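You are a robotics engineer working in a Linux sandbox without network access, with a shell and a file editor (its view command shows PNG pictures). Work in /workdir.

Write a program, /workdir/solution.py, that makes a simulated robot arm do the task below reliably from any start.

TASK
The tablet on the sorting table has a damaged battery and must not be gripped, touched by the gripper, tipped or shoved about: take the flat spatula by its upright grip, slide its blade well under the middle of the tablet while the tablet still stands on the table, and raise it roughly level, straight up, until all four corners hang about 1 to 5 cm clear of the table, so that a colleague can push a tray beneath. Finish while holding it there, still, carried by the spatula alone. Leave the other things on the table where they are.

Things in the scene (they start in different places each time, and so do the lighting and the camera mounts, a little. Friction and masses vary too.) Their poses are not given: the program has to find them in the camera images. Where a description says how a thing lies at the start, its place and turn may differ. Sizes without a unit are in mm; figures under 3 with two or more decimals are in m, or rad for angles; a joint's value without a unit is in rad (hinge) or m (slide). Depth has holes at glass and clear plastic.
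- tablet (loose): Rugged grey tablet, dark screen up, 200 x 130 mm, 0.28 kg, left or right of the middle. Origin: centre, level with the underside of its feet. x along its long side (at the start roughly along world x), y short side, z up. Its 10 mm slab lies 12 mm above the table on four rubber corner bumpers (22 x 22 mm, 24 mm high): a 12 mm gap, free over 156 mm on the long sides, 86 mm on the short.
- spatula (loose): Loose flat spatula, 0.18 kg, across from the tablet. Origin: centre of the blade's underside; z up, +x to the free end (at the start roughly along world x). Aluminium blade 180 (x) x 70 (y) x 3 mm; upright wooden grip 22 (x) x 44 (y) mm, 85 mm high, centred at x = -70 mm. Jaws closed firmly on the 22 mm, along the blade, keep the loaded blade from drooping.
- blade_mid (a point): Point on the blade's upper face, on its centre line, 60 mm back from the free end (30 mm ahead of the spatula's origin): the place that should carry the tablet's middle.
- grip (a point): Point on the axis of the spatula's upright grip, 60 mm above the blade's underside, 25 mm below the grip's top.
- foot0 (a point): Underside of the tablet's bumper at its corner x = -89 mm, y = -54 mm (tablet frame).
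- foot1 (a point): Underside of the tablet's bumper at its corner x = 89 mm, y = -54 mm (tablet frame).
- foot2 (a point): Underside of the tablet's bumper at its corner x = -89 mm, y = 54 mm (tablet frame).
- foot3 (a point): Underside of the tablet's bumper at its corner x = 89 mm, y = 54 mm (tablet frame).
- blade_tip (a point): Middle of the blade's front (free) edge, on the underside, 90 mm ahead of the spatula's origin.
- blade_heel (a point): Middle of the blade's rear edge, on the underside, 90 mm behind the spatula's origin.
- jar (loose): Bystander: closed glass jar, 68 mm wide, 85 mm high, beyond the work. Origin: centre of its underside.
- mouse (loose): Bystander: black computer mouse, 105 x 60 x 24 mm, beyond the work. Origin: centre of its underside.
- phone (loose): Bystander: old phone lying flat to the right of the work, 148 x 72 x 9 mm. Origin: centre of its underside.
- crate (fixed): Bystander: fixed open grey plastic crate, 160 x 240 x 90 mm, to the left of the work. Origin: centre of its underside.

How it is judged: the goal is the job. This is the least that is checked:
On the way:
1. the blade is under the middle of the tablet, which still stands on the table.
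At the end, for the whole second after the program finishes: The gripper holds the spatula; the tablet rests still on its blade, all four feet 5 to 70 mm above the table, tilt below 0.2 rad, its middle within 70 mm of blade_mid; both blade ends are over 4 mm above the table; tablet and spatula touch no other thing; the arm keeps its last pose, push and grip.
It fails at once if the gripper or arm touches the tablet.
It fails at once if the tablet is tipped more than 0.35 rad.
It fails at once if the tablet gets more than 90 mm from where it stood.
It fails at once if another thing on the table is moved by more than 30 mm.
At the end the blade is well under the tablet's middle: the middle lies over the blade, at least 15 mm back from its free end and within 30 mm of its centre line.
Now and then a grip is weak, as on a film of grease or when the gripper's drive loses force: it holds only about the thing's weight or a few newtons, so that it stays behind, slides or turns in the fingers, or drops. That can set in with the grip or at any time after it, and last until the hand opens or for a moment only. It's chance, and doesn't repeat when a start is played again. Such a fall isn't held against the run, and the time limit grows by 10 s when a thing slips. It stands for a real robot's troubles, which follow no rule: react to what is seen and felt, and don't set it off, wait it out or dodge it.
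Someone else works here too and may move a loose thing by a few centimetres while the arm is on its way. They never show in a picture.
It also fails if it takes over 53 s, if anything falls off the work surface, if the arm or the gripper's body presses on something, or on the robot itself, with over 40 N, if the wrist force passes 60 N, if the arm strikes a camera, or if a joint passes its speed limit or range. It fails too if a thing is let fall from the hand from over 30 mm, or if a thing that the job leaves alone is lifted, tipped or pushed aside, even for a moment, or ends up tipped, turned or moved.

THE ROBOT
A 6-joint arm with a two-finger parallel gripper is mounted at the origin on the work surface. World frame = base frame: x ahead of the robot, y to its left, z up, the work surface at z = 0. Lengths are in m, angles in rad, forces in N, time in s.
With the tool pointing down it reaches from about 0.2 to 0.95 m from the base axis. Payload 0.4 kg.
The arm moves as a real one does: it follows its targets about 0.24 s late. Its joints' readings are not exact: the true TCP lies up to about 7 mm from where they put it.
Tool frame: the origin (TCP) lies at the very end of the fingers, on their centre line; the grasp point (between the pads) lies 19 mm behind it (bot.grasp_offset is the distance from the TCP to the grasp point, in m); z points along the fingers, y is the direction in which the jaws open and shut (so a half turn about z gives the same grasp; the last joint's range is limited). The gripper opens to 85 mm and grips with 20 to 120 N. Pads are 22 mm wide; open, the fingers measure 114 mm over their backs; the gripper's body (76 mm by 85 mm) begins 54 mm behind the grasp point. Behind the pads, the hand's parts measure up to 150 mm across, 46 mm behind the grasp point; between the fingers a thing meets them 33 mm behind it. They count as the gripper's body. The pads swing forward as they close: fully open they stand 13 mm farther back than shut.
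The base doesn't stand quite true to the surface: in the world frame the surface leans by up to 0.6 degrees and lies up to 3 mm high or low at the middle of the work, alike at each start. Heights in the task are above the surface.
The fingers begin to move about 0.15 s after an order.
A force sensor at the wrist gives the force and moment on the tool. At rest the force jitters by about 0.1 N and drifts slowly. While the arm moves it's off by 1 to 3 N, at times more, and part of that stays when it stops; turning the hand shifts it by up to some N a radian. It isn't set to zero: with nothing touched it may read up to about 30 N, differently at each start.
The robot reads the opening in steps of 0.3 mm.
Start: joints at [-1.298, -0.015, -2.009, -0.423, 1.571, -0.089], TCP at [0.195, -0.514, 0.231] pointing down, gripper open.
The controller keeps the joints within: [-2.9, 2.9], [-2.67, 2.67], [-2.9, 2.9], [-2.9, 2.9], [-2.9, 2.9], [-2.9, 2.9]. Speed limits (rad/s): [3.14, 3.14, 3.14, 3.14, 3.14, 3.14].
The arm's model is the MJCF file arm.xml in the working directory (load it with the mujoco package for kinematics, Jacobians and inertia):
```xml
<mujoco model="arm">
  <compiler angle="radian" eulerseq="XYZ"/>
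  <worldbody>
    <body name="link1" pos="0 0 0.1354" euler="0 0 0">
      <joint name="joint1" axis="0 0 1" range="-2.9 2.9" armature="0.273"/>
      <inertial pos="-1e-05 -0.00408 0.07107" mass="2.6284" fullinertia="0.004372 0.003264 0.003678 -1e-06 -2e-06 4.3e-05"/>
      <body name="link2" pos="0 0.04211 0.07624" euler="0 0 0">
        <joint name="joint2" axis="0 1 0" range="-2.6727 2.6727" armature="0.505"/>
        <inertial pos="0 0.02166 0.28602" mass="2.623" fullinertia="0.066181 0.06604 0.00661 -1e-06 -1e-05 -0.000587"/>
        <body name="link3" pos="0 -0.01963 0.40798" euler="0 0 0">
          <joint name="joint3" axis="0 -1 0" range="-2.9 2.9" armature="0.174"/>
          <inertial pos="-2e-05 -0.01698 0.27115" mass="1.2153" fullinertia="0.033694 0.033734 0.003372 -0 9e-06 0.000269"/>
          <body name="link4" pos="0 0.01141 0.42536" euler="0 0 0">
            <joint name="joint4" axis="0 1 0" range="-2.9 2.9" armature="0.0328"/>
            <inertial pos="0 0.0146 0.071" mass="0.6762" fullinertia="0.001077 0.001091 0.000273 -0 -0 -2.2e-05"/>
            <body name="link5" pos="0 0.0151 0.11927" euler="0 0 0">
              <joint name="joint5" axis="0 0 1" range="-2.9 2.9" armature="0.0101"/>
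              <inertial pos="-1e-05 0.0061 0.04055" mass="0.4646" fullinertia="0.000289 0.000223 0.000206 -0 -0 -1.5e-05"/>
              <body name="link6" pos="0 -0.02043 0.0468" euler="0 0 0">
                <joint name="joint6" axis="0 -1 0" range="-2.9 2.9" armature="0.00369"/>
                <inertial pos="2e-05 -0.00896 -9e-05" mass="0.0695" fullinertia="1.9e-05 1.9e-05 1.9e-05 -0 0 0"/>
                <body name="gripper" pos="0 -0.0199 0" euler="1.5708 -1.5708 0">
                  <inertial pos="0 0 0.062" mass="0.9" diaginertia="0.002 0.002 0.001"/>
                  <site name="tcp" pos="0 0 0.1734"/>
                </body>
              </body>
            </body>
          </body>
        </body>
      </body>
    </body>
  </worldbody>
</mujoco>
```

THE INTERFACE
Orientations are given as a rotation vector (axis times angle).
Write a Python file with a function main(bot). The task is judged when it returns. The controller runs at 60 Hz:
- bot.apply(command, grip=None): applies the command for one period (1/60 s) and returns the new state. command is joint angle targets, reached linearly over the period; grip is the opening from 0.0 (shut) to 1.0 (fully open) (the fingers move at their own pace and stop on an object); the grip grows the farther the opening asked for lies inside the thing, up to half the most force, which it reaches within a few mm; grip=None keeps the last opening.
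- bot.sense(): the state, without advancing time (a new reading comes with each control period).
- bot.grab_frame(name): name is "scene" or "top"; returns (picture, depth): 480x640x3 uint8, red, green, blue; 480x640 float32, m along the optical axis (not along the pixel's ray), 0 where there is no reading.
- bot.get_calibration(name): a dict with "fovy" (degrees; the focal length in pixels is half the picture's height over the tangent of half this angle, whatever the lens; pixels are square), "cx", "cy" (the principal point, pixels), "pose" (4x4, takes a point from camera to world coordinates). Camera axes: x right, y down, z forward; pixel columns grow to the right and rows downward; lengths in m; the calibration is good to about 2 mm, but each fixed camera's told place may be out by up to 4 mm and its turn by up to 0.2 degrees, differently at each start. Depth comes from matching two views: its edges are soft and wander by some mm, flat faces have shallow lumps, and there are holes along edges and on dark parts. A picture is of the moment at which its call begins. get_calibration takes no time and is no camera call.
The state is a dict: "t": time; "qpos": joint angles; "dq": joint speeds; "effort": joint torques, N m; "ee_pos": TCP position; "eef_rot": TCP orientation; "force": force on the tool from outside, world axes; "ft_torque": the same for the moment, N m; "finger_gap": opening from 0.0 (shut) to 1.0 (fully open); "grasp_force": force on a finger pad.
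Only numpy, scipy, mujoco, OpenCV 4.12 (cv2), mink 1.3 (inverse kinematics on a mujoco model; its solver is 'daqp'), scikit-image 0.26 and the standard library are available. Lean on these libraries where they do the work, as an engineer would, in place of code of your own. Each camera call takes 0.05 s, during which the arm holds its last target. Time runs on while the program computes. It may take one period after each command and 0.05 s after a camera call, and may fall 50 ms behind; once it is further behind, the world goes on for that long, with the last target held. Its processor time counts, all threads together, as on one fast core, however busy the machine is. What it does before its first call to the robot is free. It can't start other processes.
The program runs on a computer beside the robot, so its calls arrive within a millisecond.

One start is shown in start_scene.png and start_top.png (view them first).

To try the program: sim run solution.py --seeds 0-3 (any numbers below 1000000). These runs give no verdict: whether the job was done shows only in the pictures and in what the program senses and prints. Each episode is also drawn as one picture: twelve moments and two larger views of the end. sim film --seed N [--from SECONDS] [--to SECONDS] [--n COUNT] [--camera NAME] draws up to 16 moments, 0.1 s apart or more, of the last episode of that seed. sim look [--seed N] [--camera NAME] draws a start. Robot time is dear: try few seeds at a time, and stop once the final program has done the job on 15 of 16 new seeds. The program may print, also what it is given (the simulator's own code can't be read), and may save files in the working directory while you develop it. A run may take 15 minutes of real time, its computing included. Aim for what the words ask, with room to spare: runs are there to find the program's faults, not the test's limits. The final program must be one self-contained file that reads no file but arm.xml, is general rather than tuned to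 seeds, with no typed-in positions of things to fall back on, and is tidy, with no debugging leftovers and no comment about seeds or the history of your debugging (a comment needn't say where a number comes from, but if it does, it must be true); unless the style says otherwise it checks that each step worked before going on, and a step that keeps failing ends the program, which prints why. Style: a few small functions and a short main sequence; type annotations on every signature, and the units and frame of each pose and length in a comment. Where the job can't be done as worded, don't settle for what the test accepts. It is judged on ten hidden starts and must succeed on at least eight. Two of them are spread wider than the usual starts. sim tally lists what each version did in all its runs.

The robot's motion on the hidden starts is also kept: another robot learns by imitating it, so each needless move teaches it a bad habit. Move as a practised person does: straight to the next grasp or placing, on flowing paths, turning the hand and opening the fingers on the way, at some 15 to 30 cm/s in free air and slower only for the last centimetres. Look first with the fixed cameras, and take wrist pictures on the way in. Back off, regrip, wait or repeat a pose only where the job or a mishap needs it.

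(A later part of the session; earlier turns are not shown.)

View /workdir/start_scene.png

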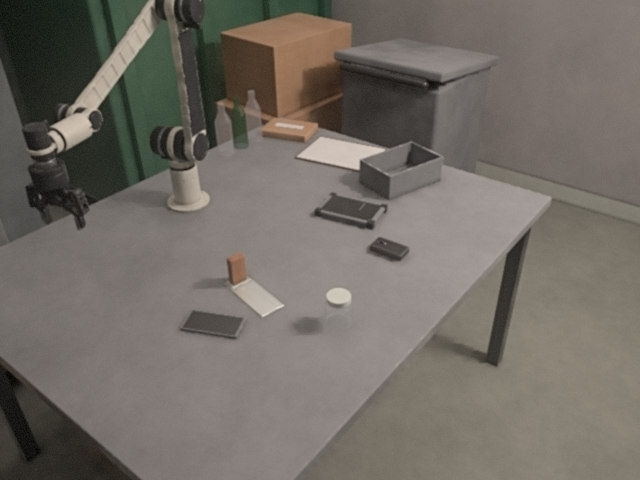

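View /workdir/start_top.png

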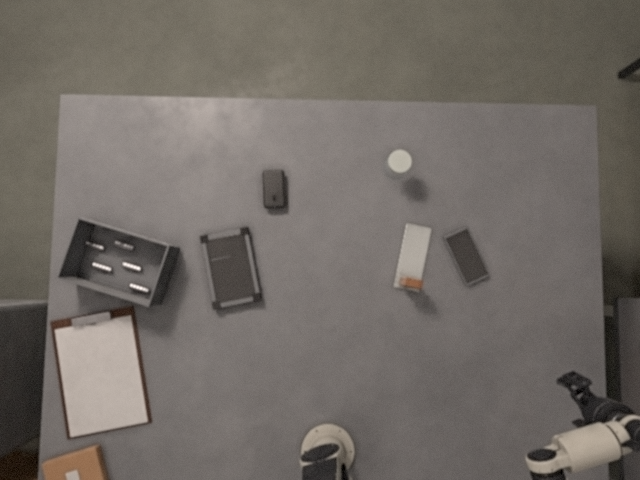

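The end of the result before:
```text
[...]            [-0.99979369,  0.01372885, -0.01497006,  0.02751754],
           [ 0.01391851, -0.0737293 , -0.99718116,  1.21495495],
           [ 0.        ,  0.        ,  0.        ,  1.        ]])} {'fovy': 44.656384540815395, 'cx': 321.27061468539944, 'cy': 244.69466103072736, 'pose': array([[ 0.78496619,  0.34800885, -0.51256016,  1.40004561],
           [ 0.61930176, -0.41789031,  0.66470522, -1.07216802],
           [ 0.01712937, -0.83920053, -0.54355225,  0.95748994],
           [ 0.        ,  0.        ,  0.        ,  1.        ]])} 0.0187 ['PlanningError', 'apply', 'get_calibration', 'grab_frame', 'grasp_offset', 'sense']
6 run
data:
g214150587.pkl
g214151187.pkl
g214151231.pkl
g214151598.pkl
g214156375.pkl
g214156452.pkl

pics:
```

```bash
cd /workdir; cat > viz.py <<'E'
import numpy as np, pickle, glob, cv2
def cloud(dep,cal):
    f=240/np.tan(np.radians(cal['fovy'])/2)
    v,u=np.mgrid[:480,:640]
    p=np.stack([(u-cal['cx'])/f*dep,(v-cal['cy'])/f*dep,dep],-1)
    return p@cal['pose'][:3,:3].T+cal['pose'][:3,3]
if __name__=='__main__':
  fs=sorted(glob.glob('data/g*.pkl'))
  for c,(r0,r1,c0,c1) in (('top',(120,380,40,560)),('scene',(130,390,100,620))):
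    rows=[]
    for f in fs:
        d=pickle.load(open(f,'rb')); im,dep=d[c][0]
        P=cloud(dep,d[c+'_cal'])
        h=cv2.applyColorMap(np.clip((P[...,2]+.01)/.05*255,0,255).astype(np.uint8),cv2.COLORMAP_TURBO); h[dep==0]=0
        rows.append(np.hstack([im[r0:r1,c0:c1,::-1],h[r0:r1,c0:c1]]))
    cv2.imwrite(f'v_{c}.png',np.vstack(rows))
E
python3 viz.py
```

View /workdir/v_top.png

View /workdir/v_scene.png

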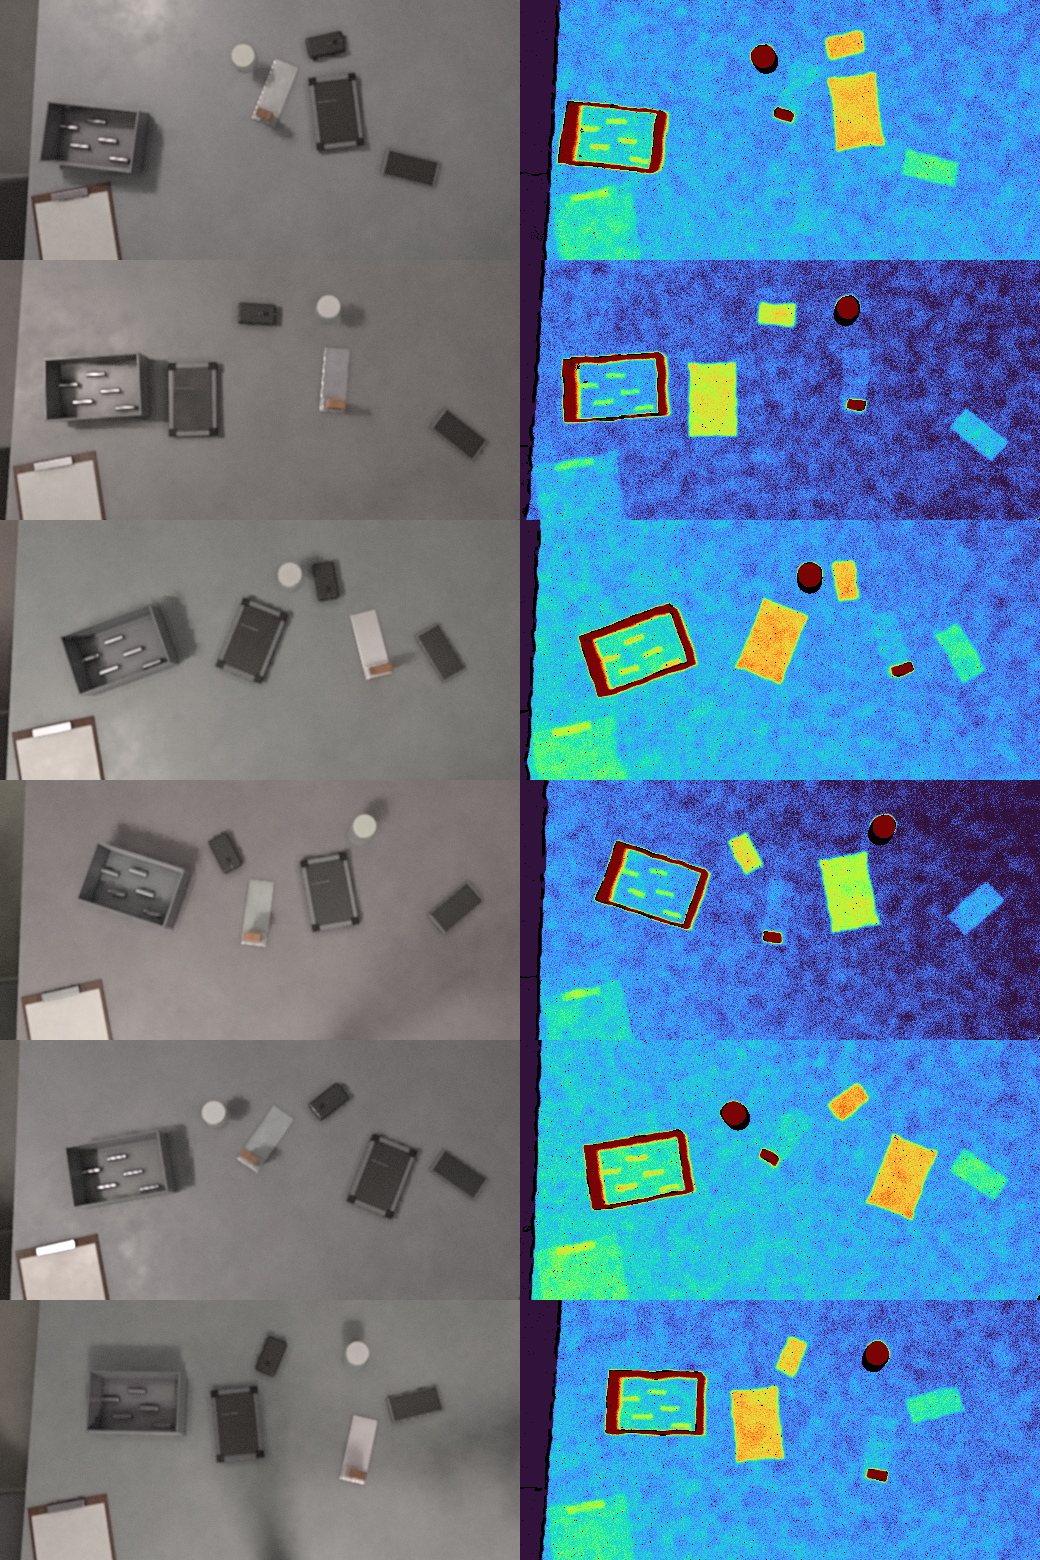

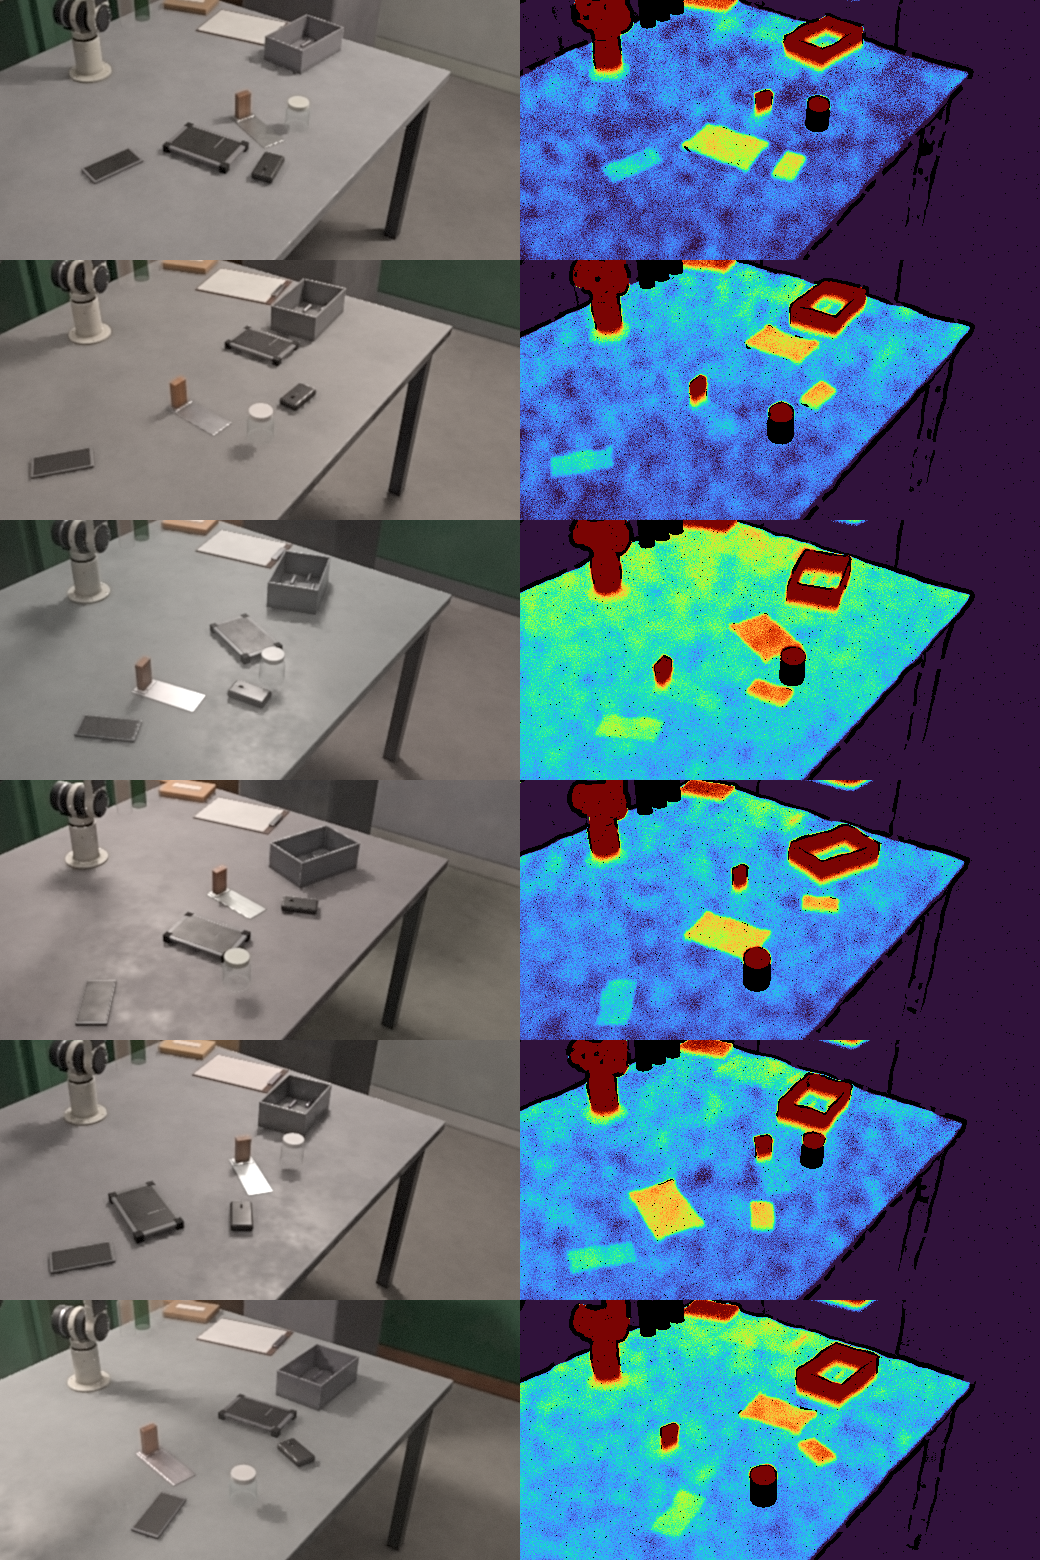

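```bash
cd /workdir; cat > an.py <<'E'
from viz import *
rows=[]
for f in sorted(glob.glob('data/g*.pkl')):
    d=pickle.load(open(f,'rb')); out=[]
    row=[]
    for c in ('top','scene'):
        im,dep=d[c][0]; P=cloud(dep,d[c+'_cal'])
        m=(dep>0)&(P[...,0]>.25)&(P[...,0]<.8)&(abs(P[...,1])<.45)&(abs(P[...,2])<.02)
        Q=P[m]; A=np.c_[Q[:,0]-.5,Q[:,1],np.ones(len(Q))]; k=np.ones(len(Q),bool)
        for t in (.008,.005,.004,.004):
            co=np.linalg.lstsq(A[k],Q[k,2],rcond=None)[0]; r=Q[:,2]-A@co; k=abs(r)<t
        H=P[...,2]-(co[0]*(P[...,0]-.5)+co[1]*P[...,1]+co[2])
        dd=(d[c][1][1]-dep)[m&(d[c][1][1]>0)]
        g=(H>.05)&(H<.1)&(im[...,0]>1.3*im[...,2])&(P[...,0]>.3)&(dep>0)&(abs(P[...,1])<.45)
        t=g&(H>.078)
        print(c,np.round(np.degrees(co[:2]),2),round(co[2]*1e3,1),'sd',round(r[k].std()*1e3,2),'tsd',round(np.std(dd)*1e3,2),'grip',g.sum(),t.sum(),np.round(P[t].mean(0),4),np.round(np.percentile(H[g],[50,90]),4),im[g].mean(0).round(),im[m].mean(0).round())
        v,u=[int(x.mean()) for x in np.nonzero(g)]
        sl=np.s_[v-70:v+30,u-50:u+50] if c=='top' else np.s_[v-30:v+70,u-30:u+70]
        h=cv2.applyColorMap(np.clip((H+.005)/.1*255,0,255).astype(np.uint8),cv2.COLORMAP_TURBO); h[dep==0]=0
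        row+=[im[sl][...,::-1],h[sl]]
    rows.append(cv2.resize(np.hstack(row),None,fx=3,fy=3,interpolation=0))
cv2.imwrite('v.png',np.vstack(rows))
E
python3 an.py; python3 -c "
import mink,inspect;print(inspect.signature(mink.solve_ik));print(inspect.signature(mink.FrameTask.__init__))"
```

View /workdir/v.png

```text
top [-0.17  0.09] 0.5 sd 1.98 tsd 3.58 grip 130 96 [0.5637 0.0954 0.0847] [0.083  0.0872] [115.  90.  75.] [121. 117. 117.]
scene [-0.11  0.21] -3.5 sd 2.03 tsd 6.24 grip 174 41 [0.568  0.0939 0.0782] [0.0717 0.0818] [114.  87.  70.] [139. 133. 129.]
top [-0.03  0.21] -5.1 sd 1.98 tsd 3.57 grip 138 91 [ 0.5087 -0.1181  0.0783] [0.0823 0.0864] [132. 100.  79.] [116. 111. 109.]
scene [-0.28  0.47] -0.8 sd 2.01 tsd 6.18 grip 210 57 [ 0.5086 -0.1176  0.0804] [0.0696 0.0823] [126.  93.  72.] [143. 135. 129.]
top [-0.18  0.3 ] 0.7 sd 1.97 tsd 3.43 grip 151 101 [ 0.4944 -0.232   0.0842] [0.0831 0.0873] [137. 104.  85.] [129. 126. 123.]
scene [-0.39  0.35] 6.8 sd 2.04 tsd 5.78 grip 193 83 [ 0.4977 -0.2406  0.0879] [0.0756 0.0846] [112.  92.  81.] [154. 151. 147.]
top [-0.21  0.47] -4.9 sd 1.98 tsd 3.57 grip 141 87 [0.4738 0.1113 0.0793] [0.0812 0.0853] [162. 125. 103.] [130. 122. 120.]
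scene [-0.19  0.38] -0.1 sd 2.0 tsd 6.02 grip 144 42 [0.4835 0.1009 0.0827] [0.0707 0.0835] [110.  83.  70.] [155. 145. 142.]
top [-0.17  0.29] 1.8 sd 1.97 tsd 3.5 grip 128 91 [0.5684 0.1081 0.0852] [0.0813 0.0858] [129. 101.  83.] [121. 117. 116.]
scene [-0.37  0.16] -0.4 sd 2.05 tsd 6.21 grip 165 45 [0.5727 0.1002 0.0814] [0.0705 0.0829] [100.  79.  68.] [148. 141. 138.]
top [-0.25  0.21] -0.3 sd 1.99 tsd 3.55 grip 131 98 [ 0.4338 -0.156   0.0828] [0.0819 0.0867] [120.  90.  75.] [122. 119. 117.]
scene [-0.2   0.27] 3.3 sd 2.04 tsd 5.97 grip 192 53 [ 0.4392 -0.1585  0.0851] [0.0712 0.083 ] [121.  94.  81.] [149. 144. 139.]
(configuration: mink.configuration.Configuration, tasks: Sequence[mink.tasks.task.BaseTask], dt: float, solver: str, damping: float = 1e-12, safety_break: bool = False, limits: Optional[Sequence[mink.limits.limit.Limit]] = None, constraints: Optional[Sequence[mink.tasks.task.Task]] = None, **kwargs) -> numpy.ndarray
(self, frame_name: 'str | int', frame_type: 'str', position_cost: 'npt.ArrayLike', orientation_cost: 'npt.ArrayLike', gain: 'float' = 1.0, lm_damping: 'float' = 0.0)
```

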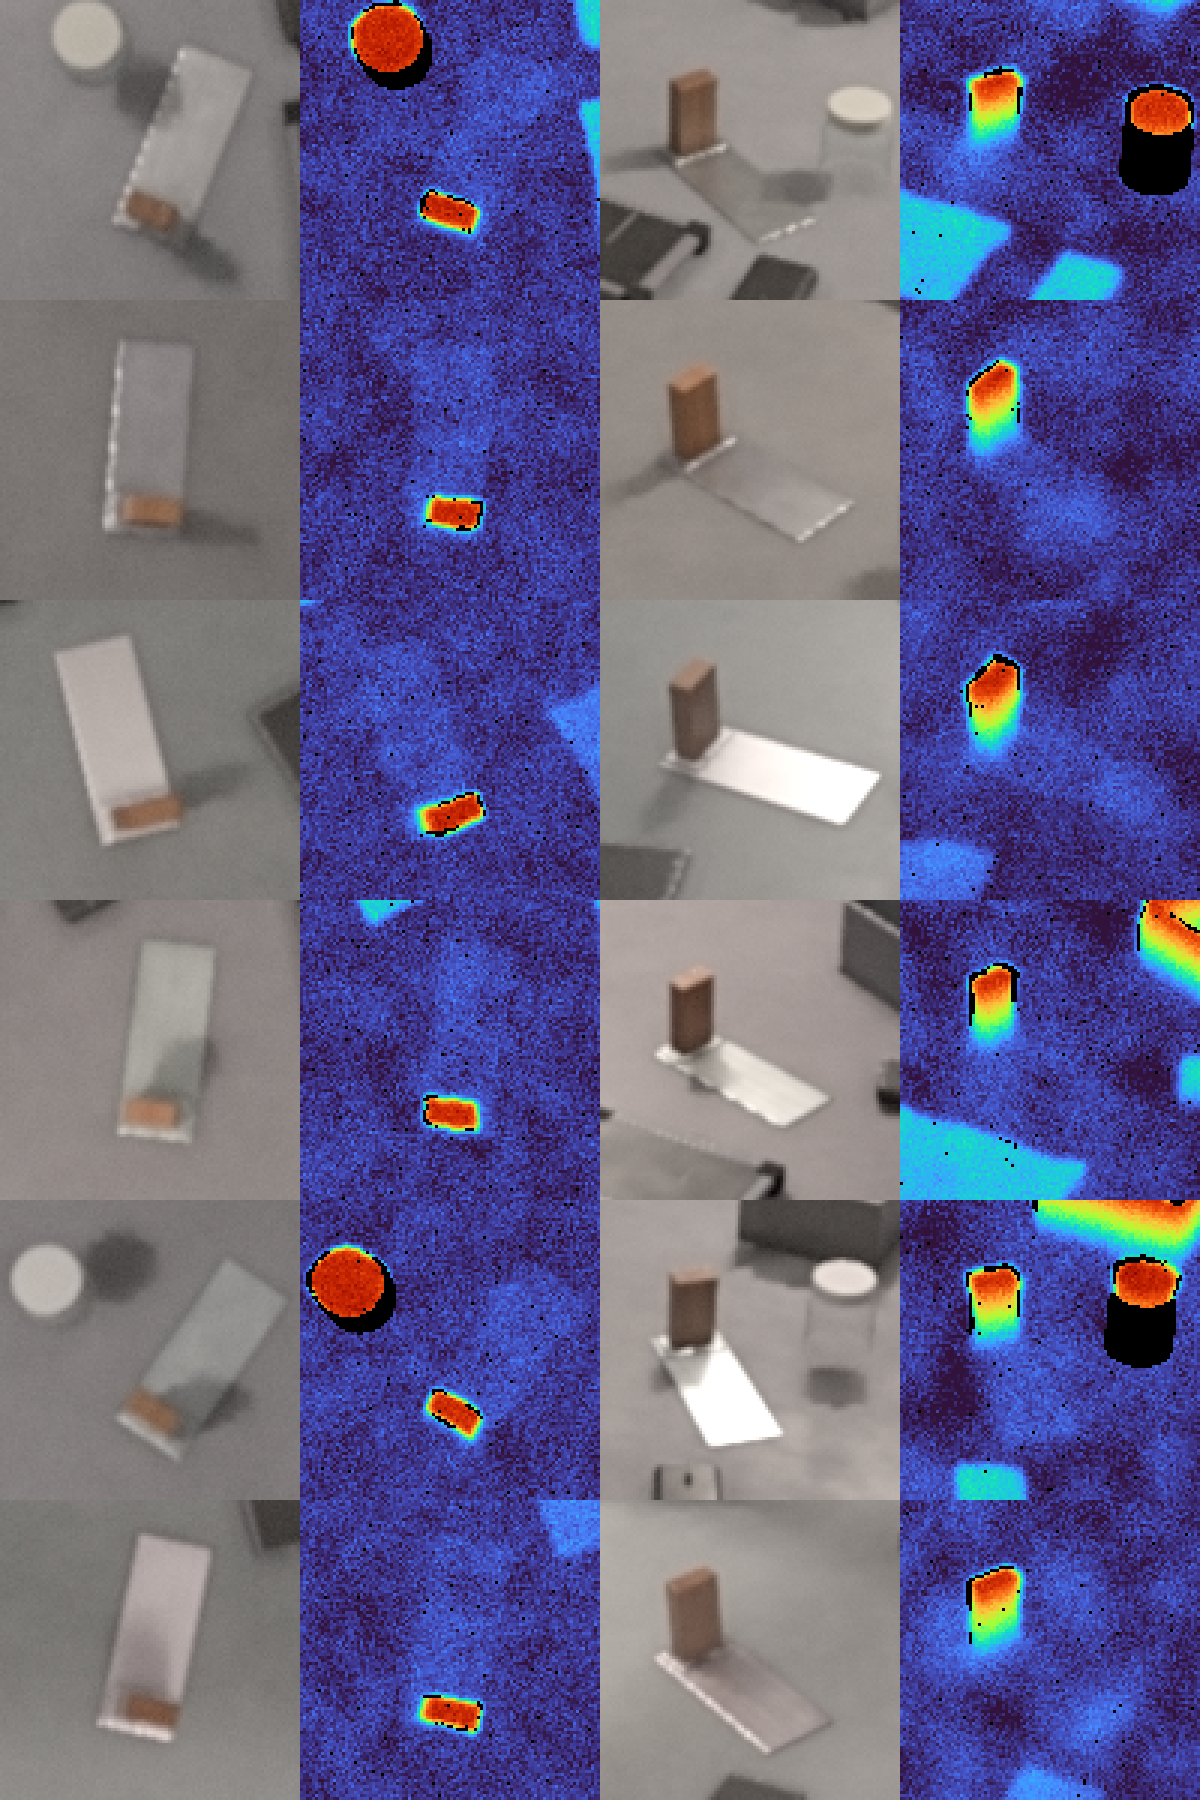

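```bash
cd /workdir; cat > p1.py <<'E'
"""Lift the tablet off the table on the spatula's blade.

Units are m, rad, N and s. Unless said otherwise, places are in the table frame: the world frame, leant and
shifted a little so that the measured table top is z = 0. A "pose" is (x, y, z, yaw) in that frame. The spatula's
pose is that of the point where the grip's axis meets the blade's underside, with yaw towards the free end; the
hand's pose is the pose of a spatula held in it as planned.
"""
from dataclasses import dataclass
from typing import Any, Callable, Iterator, Optional

import cv2
import mink
import mujoco
import numpy as np
from scipy.interpolate import BSpline
from scipy.ndimage import gaussian_filter1d, map_coordinates
from scipy.optimize import least_squares
from scipy.spatial.transform import Rotation

Array = np.ndarray
Box = tuple[float, float, float]  # rear x, front x and half width in a pose's own frame, m

DT = 1 / 60                       # control period, s
TABLET: Box = (-0.100, 0.100, 0.065)
BLADE: Box = (-0.020, 0.160, 0.035)
HAND: Box = (-0.075, 0.075, 0.045)
TABLET_TOP = 0.022                # screen above the feet, m
GAP = 0.012                       # slab above the feet, m
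BLADE_TOP = 0.003                 # blade's thickness, m
BLADE_MID = 0.100                 # from the grip's axis to blade_mid, m
GRIP_TOP = 0.085                  # grip's top above the blade's underside, m
GRIP_WIDTH = 0.022                # along the blade, m
FULL_OPENING = 0.085              # m
TCP_HEIGHT = 0.045                # finger ends above the blade's underside when holding, m
WORK_AREA = np.array([[0.15, -0.65], [0.95, 0.65]])  # lowest and highest x, y searched, m


class Mishap(Exception):
    """A step did not work; the text says why."""


# ---------------------------------------------------------------- geometry

def wrap(angle: float, period: float = 2 * np.pi) -> float:
    """The equivalent angle nearest to zero, rad."""
    return (angle + period / 2) % period - period / 2


def to_table(pose: Array, xy: Array) -> Array:
    """Points (..., 2) in the frame of pose (..., 4), given in the table frame, m."""
    c, s, x, y = np.cos(pose[..., 3]), np.sin(pose[..., 3]), xy[..., 0], xy[..., 1]
    return np.stack([pose[..., 0] + c * x - s * y, pose[..., 1] + s * x + c * y], -1)


def to_local(pose: Array, xy: Array) -> Array:
    """Points (..., 2) in the table frame, given in the frame of pose (..., 4), m."""
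    c, s, x, y = np.cos(pose[..., 3]), np.sin(pose[..., 3]), xy[..., 0] - pose[..., 0], xy[..., 1] - pose[..., 1]
    return np.stack([c * x + s * y, c * y - s * x], -1)


def shifted(pose: Array, x: float = 0.0, y: float = 0.0, z: float = 0.0, yaw: float = 0.0) -> Array:
    """The pose moved by x, y, z (m, its own frame) and then turned by yaw (rad)."""
    return np.r_[to_table(pose, np.array([x, y])), pose[2] + z, pose[3] + yaw]


def corners(pose: Array, box: Box, z: float = 0.0) -> Array:
    """The box's four corners at z (m) above the pose: (4, 3), table frame, m."""
    rear, front, half = box
    xy = to_table(pose, np.array([[rear, -half], [front, -half], [front, half], [rear, half]]))
    return np.c_[xy, np.full(4, pose[2] + z)]


def outside(pose: Array, box: Box, xy: Array) -> Array:
    """How far table-frame points lie outside the box's outline, m; negative within."""
    local = to_local(pose, xy)
    return np.maximum(np.maximum(box[0] - local[..., 0], local[..., 0] - box[1]), abs(local[..., 1]) - box[2])


def fit_plane(points: Array, cuts: tuple[float, ...]) -> Array:
    """(a, b, c) of z = a x + b y + c through points (n, 3; m), dropping those beyond each cut (m) in turn."""
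    terms = np.c_[points[:, :2], np.ones(len(points))]
    plane = np.array([0.0, 0.0, np.median(points[:, 2])])
    for cut in cuts:
        near = abs(points[:, 2] - terms @ plane) < cut
        plane = np.linalg.lstsq(terms[near], points[near, 2], rcond=None)[0]
    return plane


def plane_frame(plane: Array) -> Array:
    """4x4 that takes points from a frame lying in the plane (a, b, c) to the world frame, m."""
    frame = np.eye(4)
    frame[:3, :3] = Rotation.from_rotvec([plane[1], -plane[0], 0.0]).as_matrix()
    frame[2, 3] = plane[2]
    return frame


# ---------------------------------------------------------------- seeing

@dataclass
class View:
    """One picture with its depth."""
    camera: "Camera"
    colour: Array  # (480, 640, 3)
    points: Array  # (480, 640, 3), table frame, m
    usable: Array  # (480, 640): has a depth reading in the work area
    hidden: Array  # (480, 640): covered by the robot or by what it holds


class Camera:
    """A fixed camera, levelled against the table top in its own first picture."""

    def __init__(self, bot: Any, name: str) -> None:
        self.bot, self.name = bot, name
        told = bot.get_calibration(name)
        self.focal = 240 / np.tan(np.radians(told["fovy"]) / 2)  # pixels
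        self.centre = np.array([told["cx"], told["cy"]])         # pixels
        self.pose = np.array(told["pose"])                       # camera to world; to table frame once levelled
        self.pixels = np.dstack(np.meshgrid(np.arange(640), np.arange(480))).astype(np.float32)
        self.frame = bot.grab_frame(name)
        points = self.unproject(self.frame[1])[::3, ::3]
        self.plane = fit_plane(points[self.in_work_area(points) & (abs(points[..., 2]) < 0.02)],
                               (0.010, 0.006, 0.004, 0.004))     # the table top, world frame
        self.pose = np.linalg.inv(plane_frame(self.plane)) @ self.pose

    @staticmethod
    def in_work_area(points: Array) -> Array:
        """Mask of the points (rows, columns, 3; m) that lie over the work area."""
        return cv2.inRange(np.ascontiguousarray(points), (*WORK_AREA[0], -0.02), (*WORK_AREA[1], 0.5)) > 0

    def unproject(self, depth: Array) -> Array:
        """The point seen by each pixel, m, in the frame that self.pose leads to."""
        u, v = [(self.pixels[..., i] - float(self.centre[i])) * depth / float(self.focal) for i in (0, 1)]
        return cv2.transform(cv2.merge([u, v, depth]), self.pose[:3])

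    def project(self, points: Array) -> Array:
        """Pixel (column, row) of each table-frame point (..., 3; m)."""
        local = (points - self.pose[:3, 3]) @ self.pose[:3, :3]
        return self.centre + self.focal * local[..., :2] / local[..., 2:]

    def at_height(self, points: Array, z: float) -> Array:
        """x, y where the lines of sight to points (..., 3) cross height z: table frame, m."""
        eye = self.pose[:3, 3]
        return eye[:2] + (points[..., :2] - eye[:2]) * (z - eye[2]) / (points[..., 2:] - eye[2])

    def view(self, hide: tuple[Array, ...] = (), fresh: bool = True) -> View:
        """Take a picture (or reuse the last), marking the arm and each hull in hide (n, 3; m) as hidden."""
        if fresh:
            self.frame = self.bot.grab_frame(self.name)
        colour, depth = self.frame
        points = self.unproject(depth)
        hidden = ((depth > 0) & (points[..., 2] > 0.11)).astype(np.uint8)
        for hull in hide:
            cv2.fillConvexPoly(hidden, cv2.convexHull(self.project(hull).round().astype(np.int32)), 1)
        hidden = cv2.dilate(hidden, np.ones((7, 7), np.uint8)) > 0
        return View(self, colour, points, self.in_work_area(points) & ~hidden, hidden)


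def blobs(mask: Array, least: int) -> Iterator[Array]:
    """The mask of each connected patch of at least that many pixels."""
    count, labels, stats, _ = cv2.connectedComponentsWithStats(mask.astype(np.uint8))
    return (labels == i for i in range(1, count) if stats[i, cv2.CC_STAT_AREA] >= least)


def band(view: View, low: float, high: float) -> Array:
    """Mask of the flat patches between two heights (m), without the thin rims of taller things."""
    z = view.points[..., 2]
    mask = cv2.medianBlur((view.usable & (z > low) & (z < high)).astype(np.uint8), 3)
    return cv2.morphologyEx(mask, cv2.MORPH_OPEN, np.ones((5, 5), np.uint8)) > 0


def fit_outline(view: View, patch: Array, guess: Array, box: Box, top: float) -> Array:
    """Pose of a box whose top face, at height top (m), covers the patch and none of the lower pixels around it."""
    kernel = np.ones((9, 9), np.uint8)
    rim = patch & view.usable & (cv2.erode(patch.astype(np.uint8), kernel) == 0)
    around = (cv2.dilate(patch.astype(np.uint8), kernel) > 0) & ~patch & view.usable
    around &= view.points[..., 2] < top / 2
    xy = view.camera.at_height(np.r_[view.points[rim], view.points[around]], top)
    sign = np.r_[np.ones(rim.sum()), -np.ones(around.sum())]

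    def misfit(p: Array) -> Array:
        return np.maximum(sign * outside(np.insert(p, 2, 0.0), box, xy) + 0.002, 0.0)

    fit = least_squares(misfit, guess[[0, 1, 3]], loss="cauchy", f_scale=0.005, x_scale=[1, 1, 10], max_nfev=15)
    return np.insert(fit.x, 2, guess[2])


def find_tablet(view: View) -> Optional[Array]:
    """Pose of the standing tablet from a view of all of it, or None."""
    for patch in blobs(band(view, TABLET_TOP / 2, 0.034), 500):
        xy = view.camera.at_height(view.points[patch & view.usable], TABLET_TOP)
        centre, size, degrees = cv2.minAreaRect(xy.astype(np.float32))
        if abs(max(size) - 0.2) < 0.03 and abs(min(size) - 0.13) < 0.03:
            yaw = wrap(np.radians(degrees + 90 * (size[1] > size[0])), np.pi)
            return fit_outline(view, patch, np.array([*centre, 0.0, yaw]), TABLET, TABLET_TOP)
    return None


def find_grip(view: View) -> Optional[Array]:
    """x, y (table frame, m) of the wooden grip of a spatula lying on the table, or None if it is not in full view."""
    red, _, blue = cv2.split(cv2.blur(view.colour, (2, 2), anchor=(0, 0)).astype(np.float32) + 1)
    warmth = view.colour[..., 0] / (view.colour[..., 2] + np.float32(1))
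    wood = (warmth > 1.2 * np.median(warmth[::4, ::4][view.usable[::4, ::4]])) & (view.colour[..., 0] > 45)
    wood &= cv2.dilate(view.usable.astype(np.uint8), np.ones((5, 5), np.uint8)) > 0
    camera = view.camera
    for patch in blobs(wood, 60):
        points = view.points[patch & view.usable]
        if patch.sum() > 1200 or len(points) < 30 or abs(np.percentile(points[:, 2], 90) - GRIP_TOP) > 0.015:
            continue
        if (patch & view.hidden).sum() > 0.15 * patch.sum():
            continue
        ray = camera.pose[:3, :3] @ np.r_[(camera.pixels[patch].mean(0) - camera.centre) / camera.focal, 1.0]
        return camera.at_height(camera.pose[:3, 3] + ray, GRIP_TOP / 2)
    return None


def blade_edges(view: View, poses: Array) -> Array:
    """For each spatula pose (n, 4), how strongly the picture shows edges along the blade's outline."""
    along, across = np.linspace(0.02, 0.155, 16), np.linspace(-0.03, 0.03, 7)
    outline = np.r_[np.c_[along, np.full(16, BLADE[2])], np.c_[along, np.full(16, -BLADE[2])],
                    np.c_[np.full(7, BLADE[1]), across]]
    normals = np.repeat([[0, 1], [0, -1], [1, 0]], [16, 16, 7], axis=0)
    xy = to_table(poses[:, None], outline + np.array([-0.004, 0.0, 0.004])[:, None, None, None] * normals)
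    pixels = view.camera.project(np.insert(xy, 2, BLADE_TOP, -1)).astype(np.float32).reshape(-1, len(outline), 2)
    inner, edge, outer = np.log(cv2.remap(view.colour, pixels, None, cv2.INTER_LINEAR) + np.float32(10)).reshape(
        3, len(poses), len(outline), 3)
    seen = cv2.remap(view.hidden.astype(np.uint8), pixels, None, cv2.INTER_NEAREST).reshape(3, len(poses), -1).max(0) == 0
    step = np.linalg.norm(inner - outer, axis=-1) + np.linalg.norm(edge - (inner + outer) / 2, axis=-1)
    return (np.tanh(step / 0.2) * seen).sum(1) / np.maximum(seen.sum(1), 15)


def find_spatula(views: list[View], yaws: Array) -> Optional[Array]:
    """Pose of the spatula lying on the table, with the best fitting of yaws (rad), or None."""
    grip = next((xy for xy in map(find_grip, views) if xy is not None), None)
    if grip is None:
        return None
    poses = np.c_[np.tile([*grip, 0.0], (len(yaws), 1)), yaws]
    score = gaussian_filter1d(sum(blade_edges(view, poses) for view in views), 1.0)
    return poses[np.argmax(score)]
E
cat > t1.py <<'E'
import pickle,glob,time
from p1 import *
class B:
    def __init__(s,d): s.d=d
    def get_calibration(s,n): return s.d[n+'_cal']
    def grab_frame(s,n): return s.d[n][0]
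rows=[]
for f in sorted(glob.glob('data/g*.pkl')):
    b=B(pickle.load(open(f,'rb'))); row=[]
    for n in('top','scene'):
        t=[time.process_time()];c=Camera(b,n);t+=[time.process_time()]; v=c.view();t+=[time.process_time()]
        T=find_tablet(v);t+=[time.process_time()]; Y=np.radians(np.arange(-180,180.)); S=find_spatula([v],Y);t+=[time.process_time()]
        sc=blade_edges(v,np.c_[np.tile(S[:3],(360,1)),Y])
        print(n,None if T is None else T.round(4),S.round(4),sc.max().round(2),sc[abs(Y-S[3])>.2].max().round(2),(np.diff(t)*1e3).round())
        im=cv2.resize(v.colour[...,::-1],None,fx=2,fy=2)
        for p,bx,z in((T,TABLET,.022),(S,BLADE,.003),(S,(-.011,.011,.022),.085)):
            if p is not None: cv2.polylines(im,[(c.project(corners(p,bx,z))*2+.5).round().astype(np.int32)],True,(0,255,0))
        row.append(im[320:660,320:1040])
    rows.append(np.hstack(row))
cv2.imwrite('v.png',np.vstack(rows))
E
python3 t1.py
```

View /workdir/v.png

```text
top [ 0.5814 -0.0956  0.      0.1438] [ 0.5664  0.0969  0.     -0.3491] 0.97 0.53 [31. 10. 20. 19.]
scene [ 0.5832 -0.0975  0.      0.1479] [ 0.5598  0.1019  0.     -0.4189] 0.77 0.55 [15. 10. 17. 15.]
top [0.521  0.2636 0.     0.0367] [ 0.5119 -0.123   0.     -0.0175] 0.94 0.42 [21.  6. 15. 15.]
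scene [0.5199 0.2609 0.     0.0458] [ 0.5015 -0.1105  0.     -0.0873] 0.62 0.37 [10.  7. 16. 15.]
top [ 0.5728  0.1014  0.     -0.3825] [ 0.4961 -0.2377  0.      0.2793] 0.99 0.46 [11.  5. 11. 14.]
scene [ 0.5741  0.0968  0.     -0.3764] [ 0.4853 -0.2308  0.      0.2094] 0.98 0.4 [ 8.  5. 10. 13.]
top [ 0.594  -0.0938  0.      0.159 ] [ 0.4755  0.1142  0.     -0.1571] 0.93 0.4 [12.  6. 12. 11.]
scene [ 0.5998 -0.1057  0.      0.1549] [ 0.4771  0.1068  0.     -0.1571] 0.98 0.43 [ 7.  3. 12. 11.]
top [ 0.515  -0.2425  0.     -0.398 ] [ 0.5719  0.1121  0.     -0.6632] 0.87 0.5 [10.  6. 12. 13.]
scene [ 0.5205 -0.2507  0.     -0.4056] [ 0.5652  0.1111  0.     -0.6283] 0.93 0.49 [ 9.  5. 11. 14.]
top [0.5664 0.1649 0.     0.1115] [ 0.4352 -0.1594  0.     -0.1745] 0.99 0.42 [26.  6. 14. 14.]
scene [0.5703 0.1605 0.     0.1049] [ 0.432  -0.1529  0.     -0.2443] 0.78 0.37 [11.  7. 13. 13.]
```

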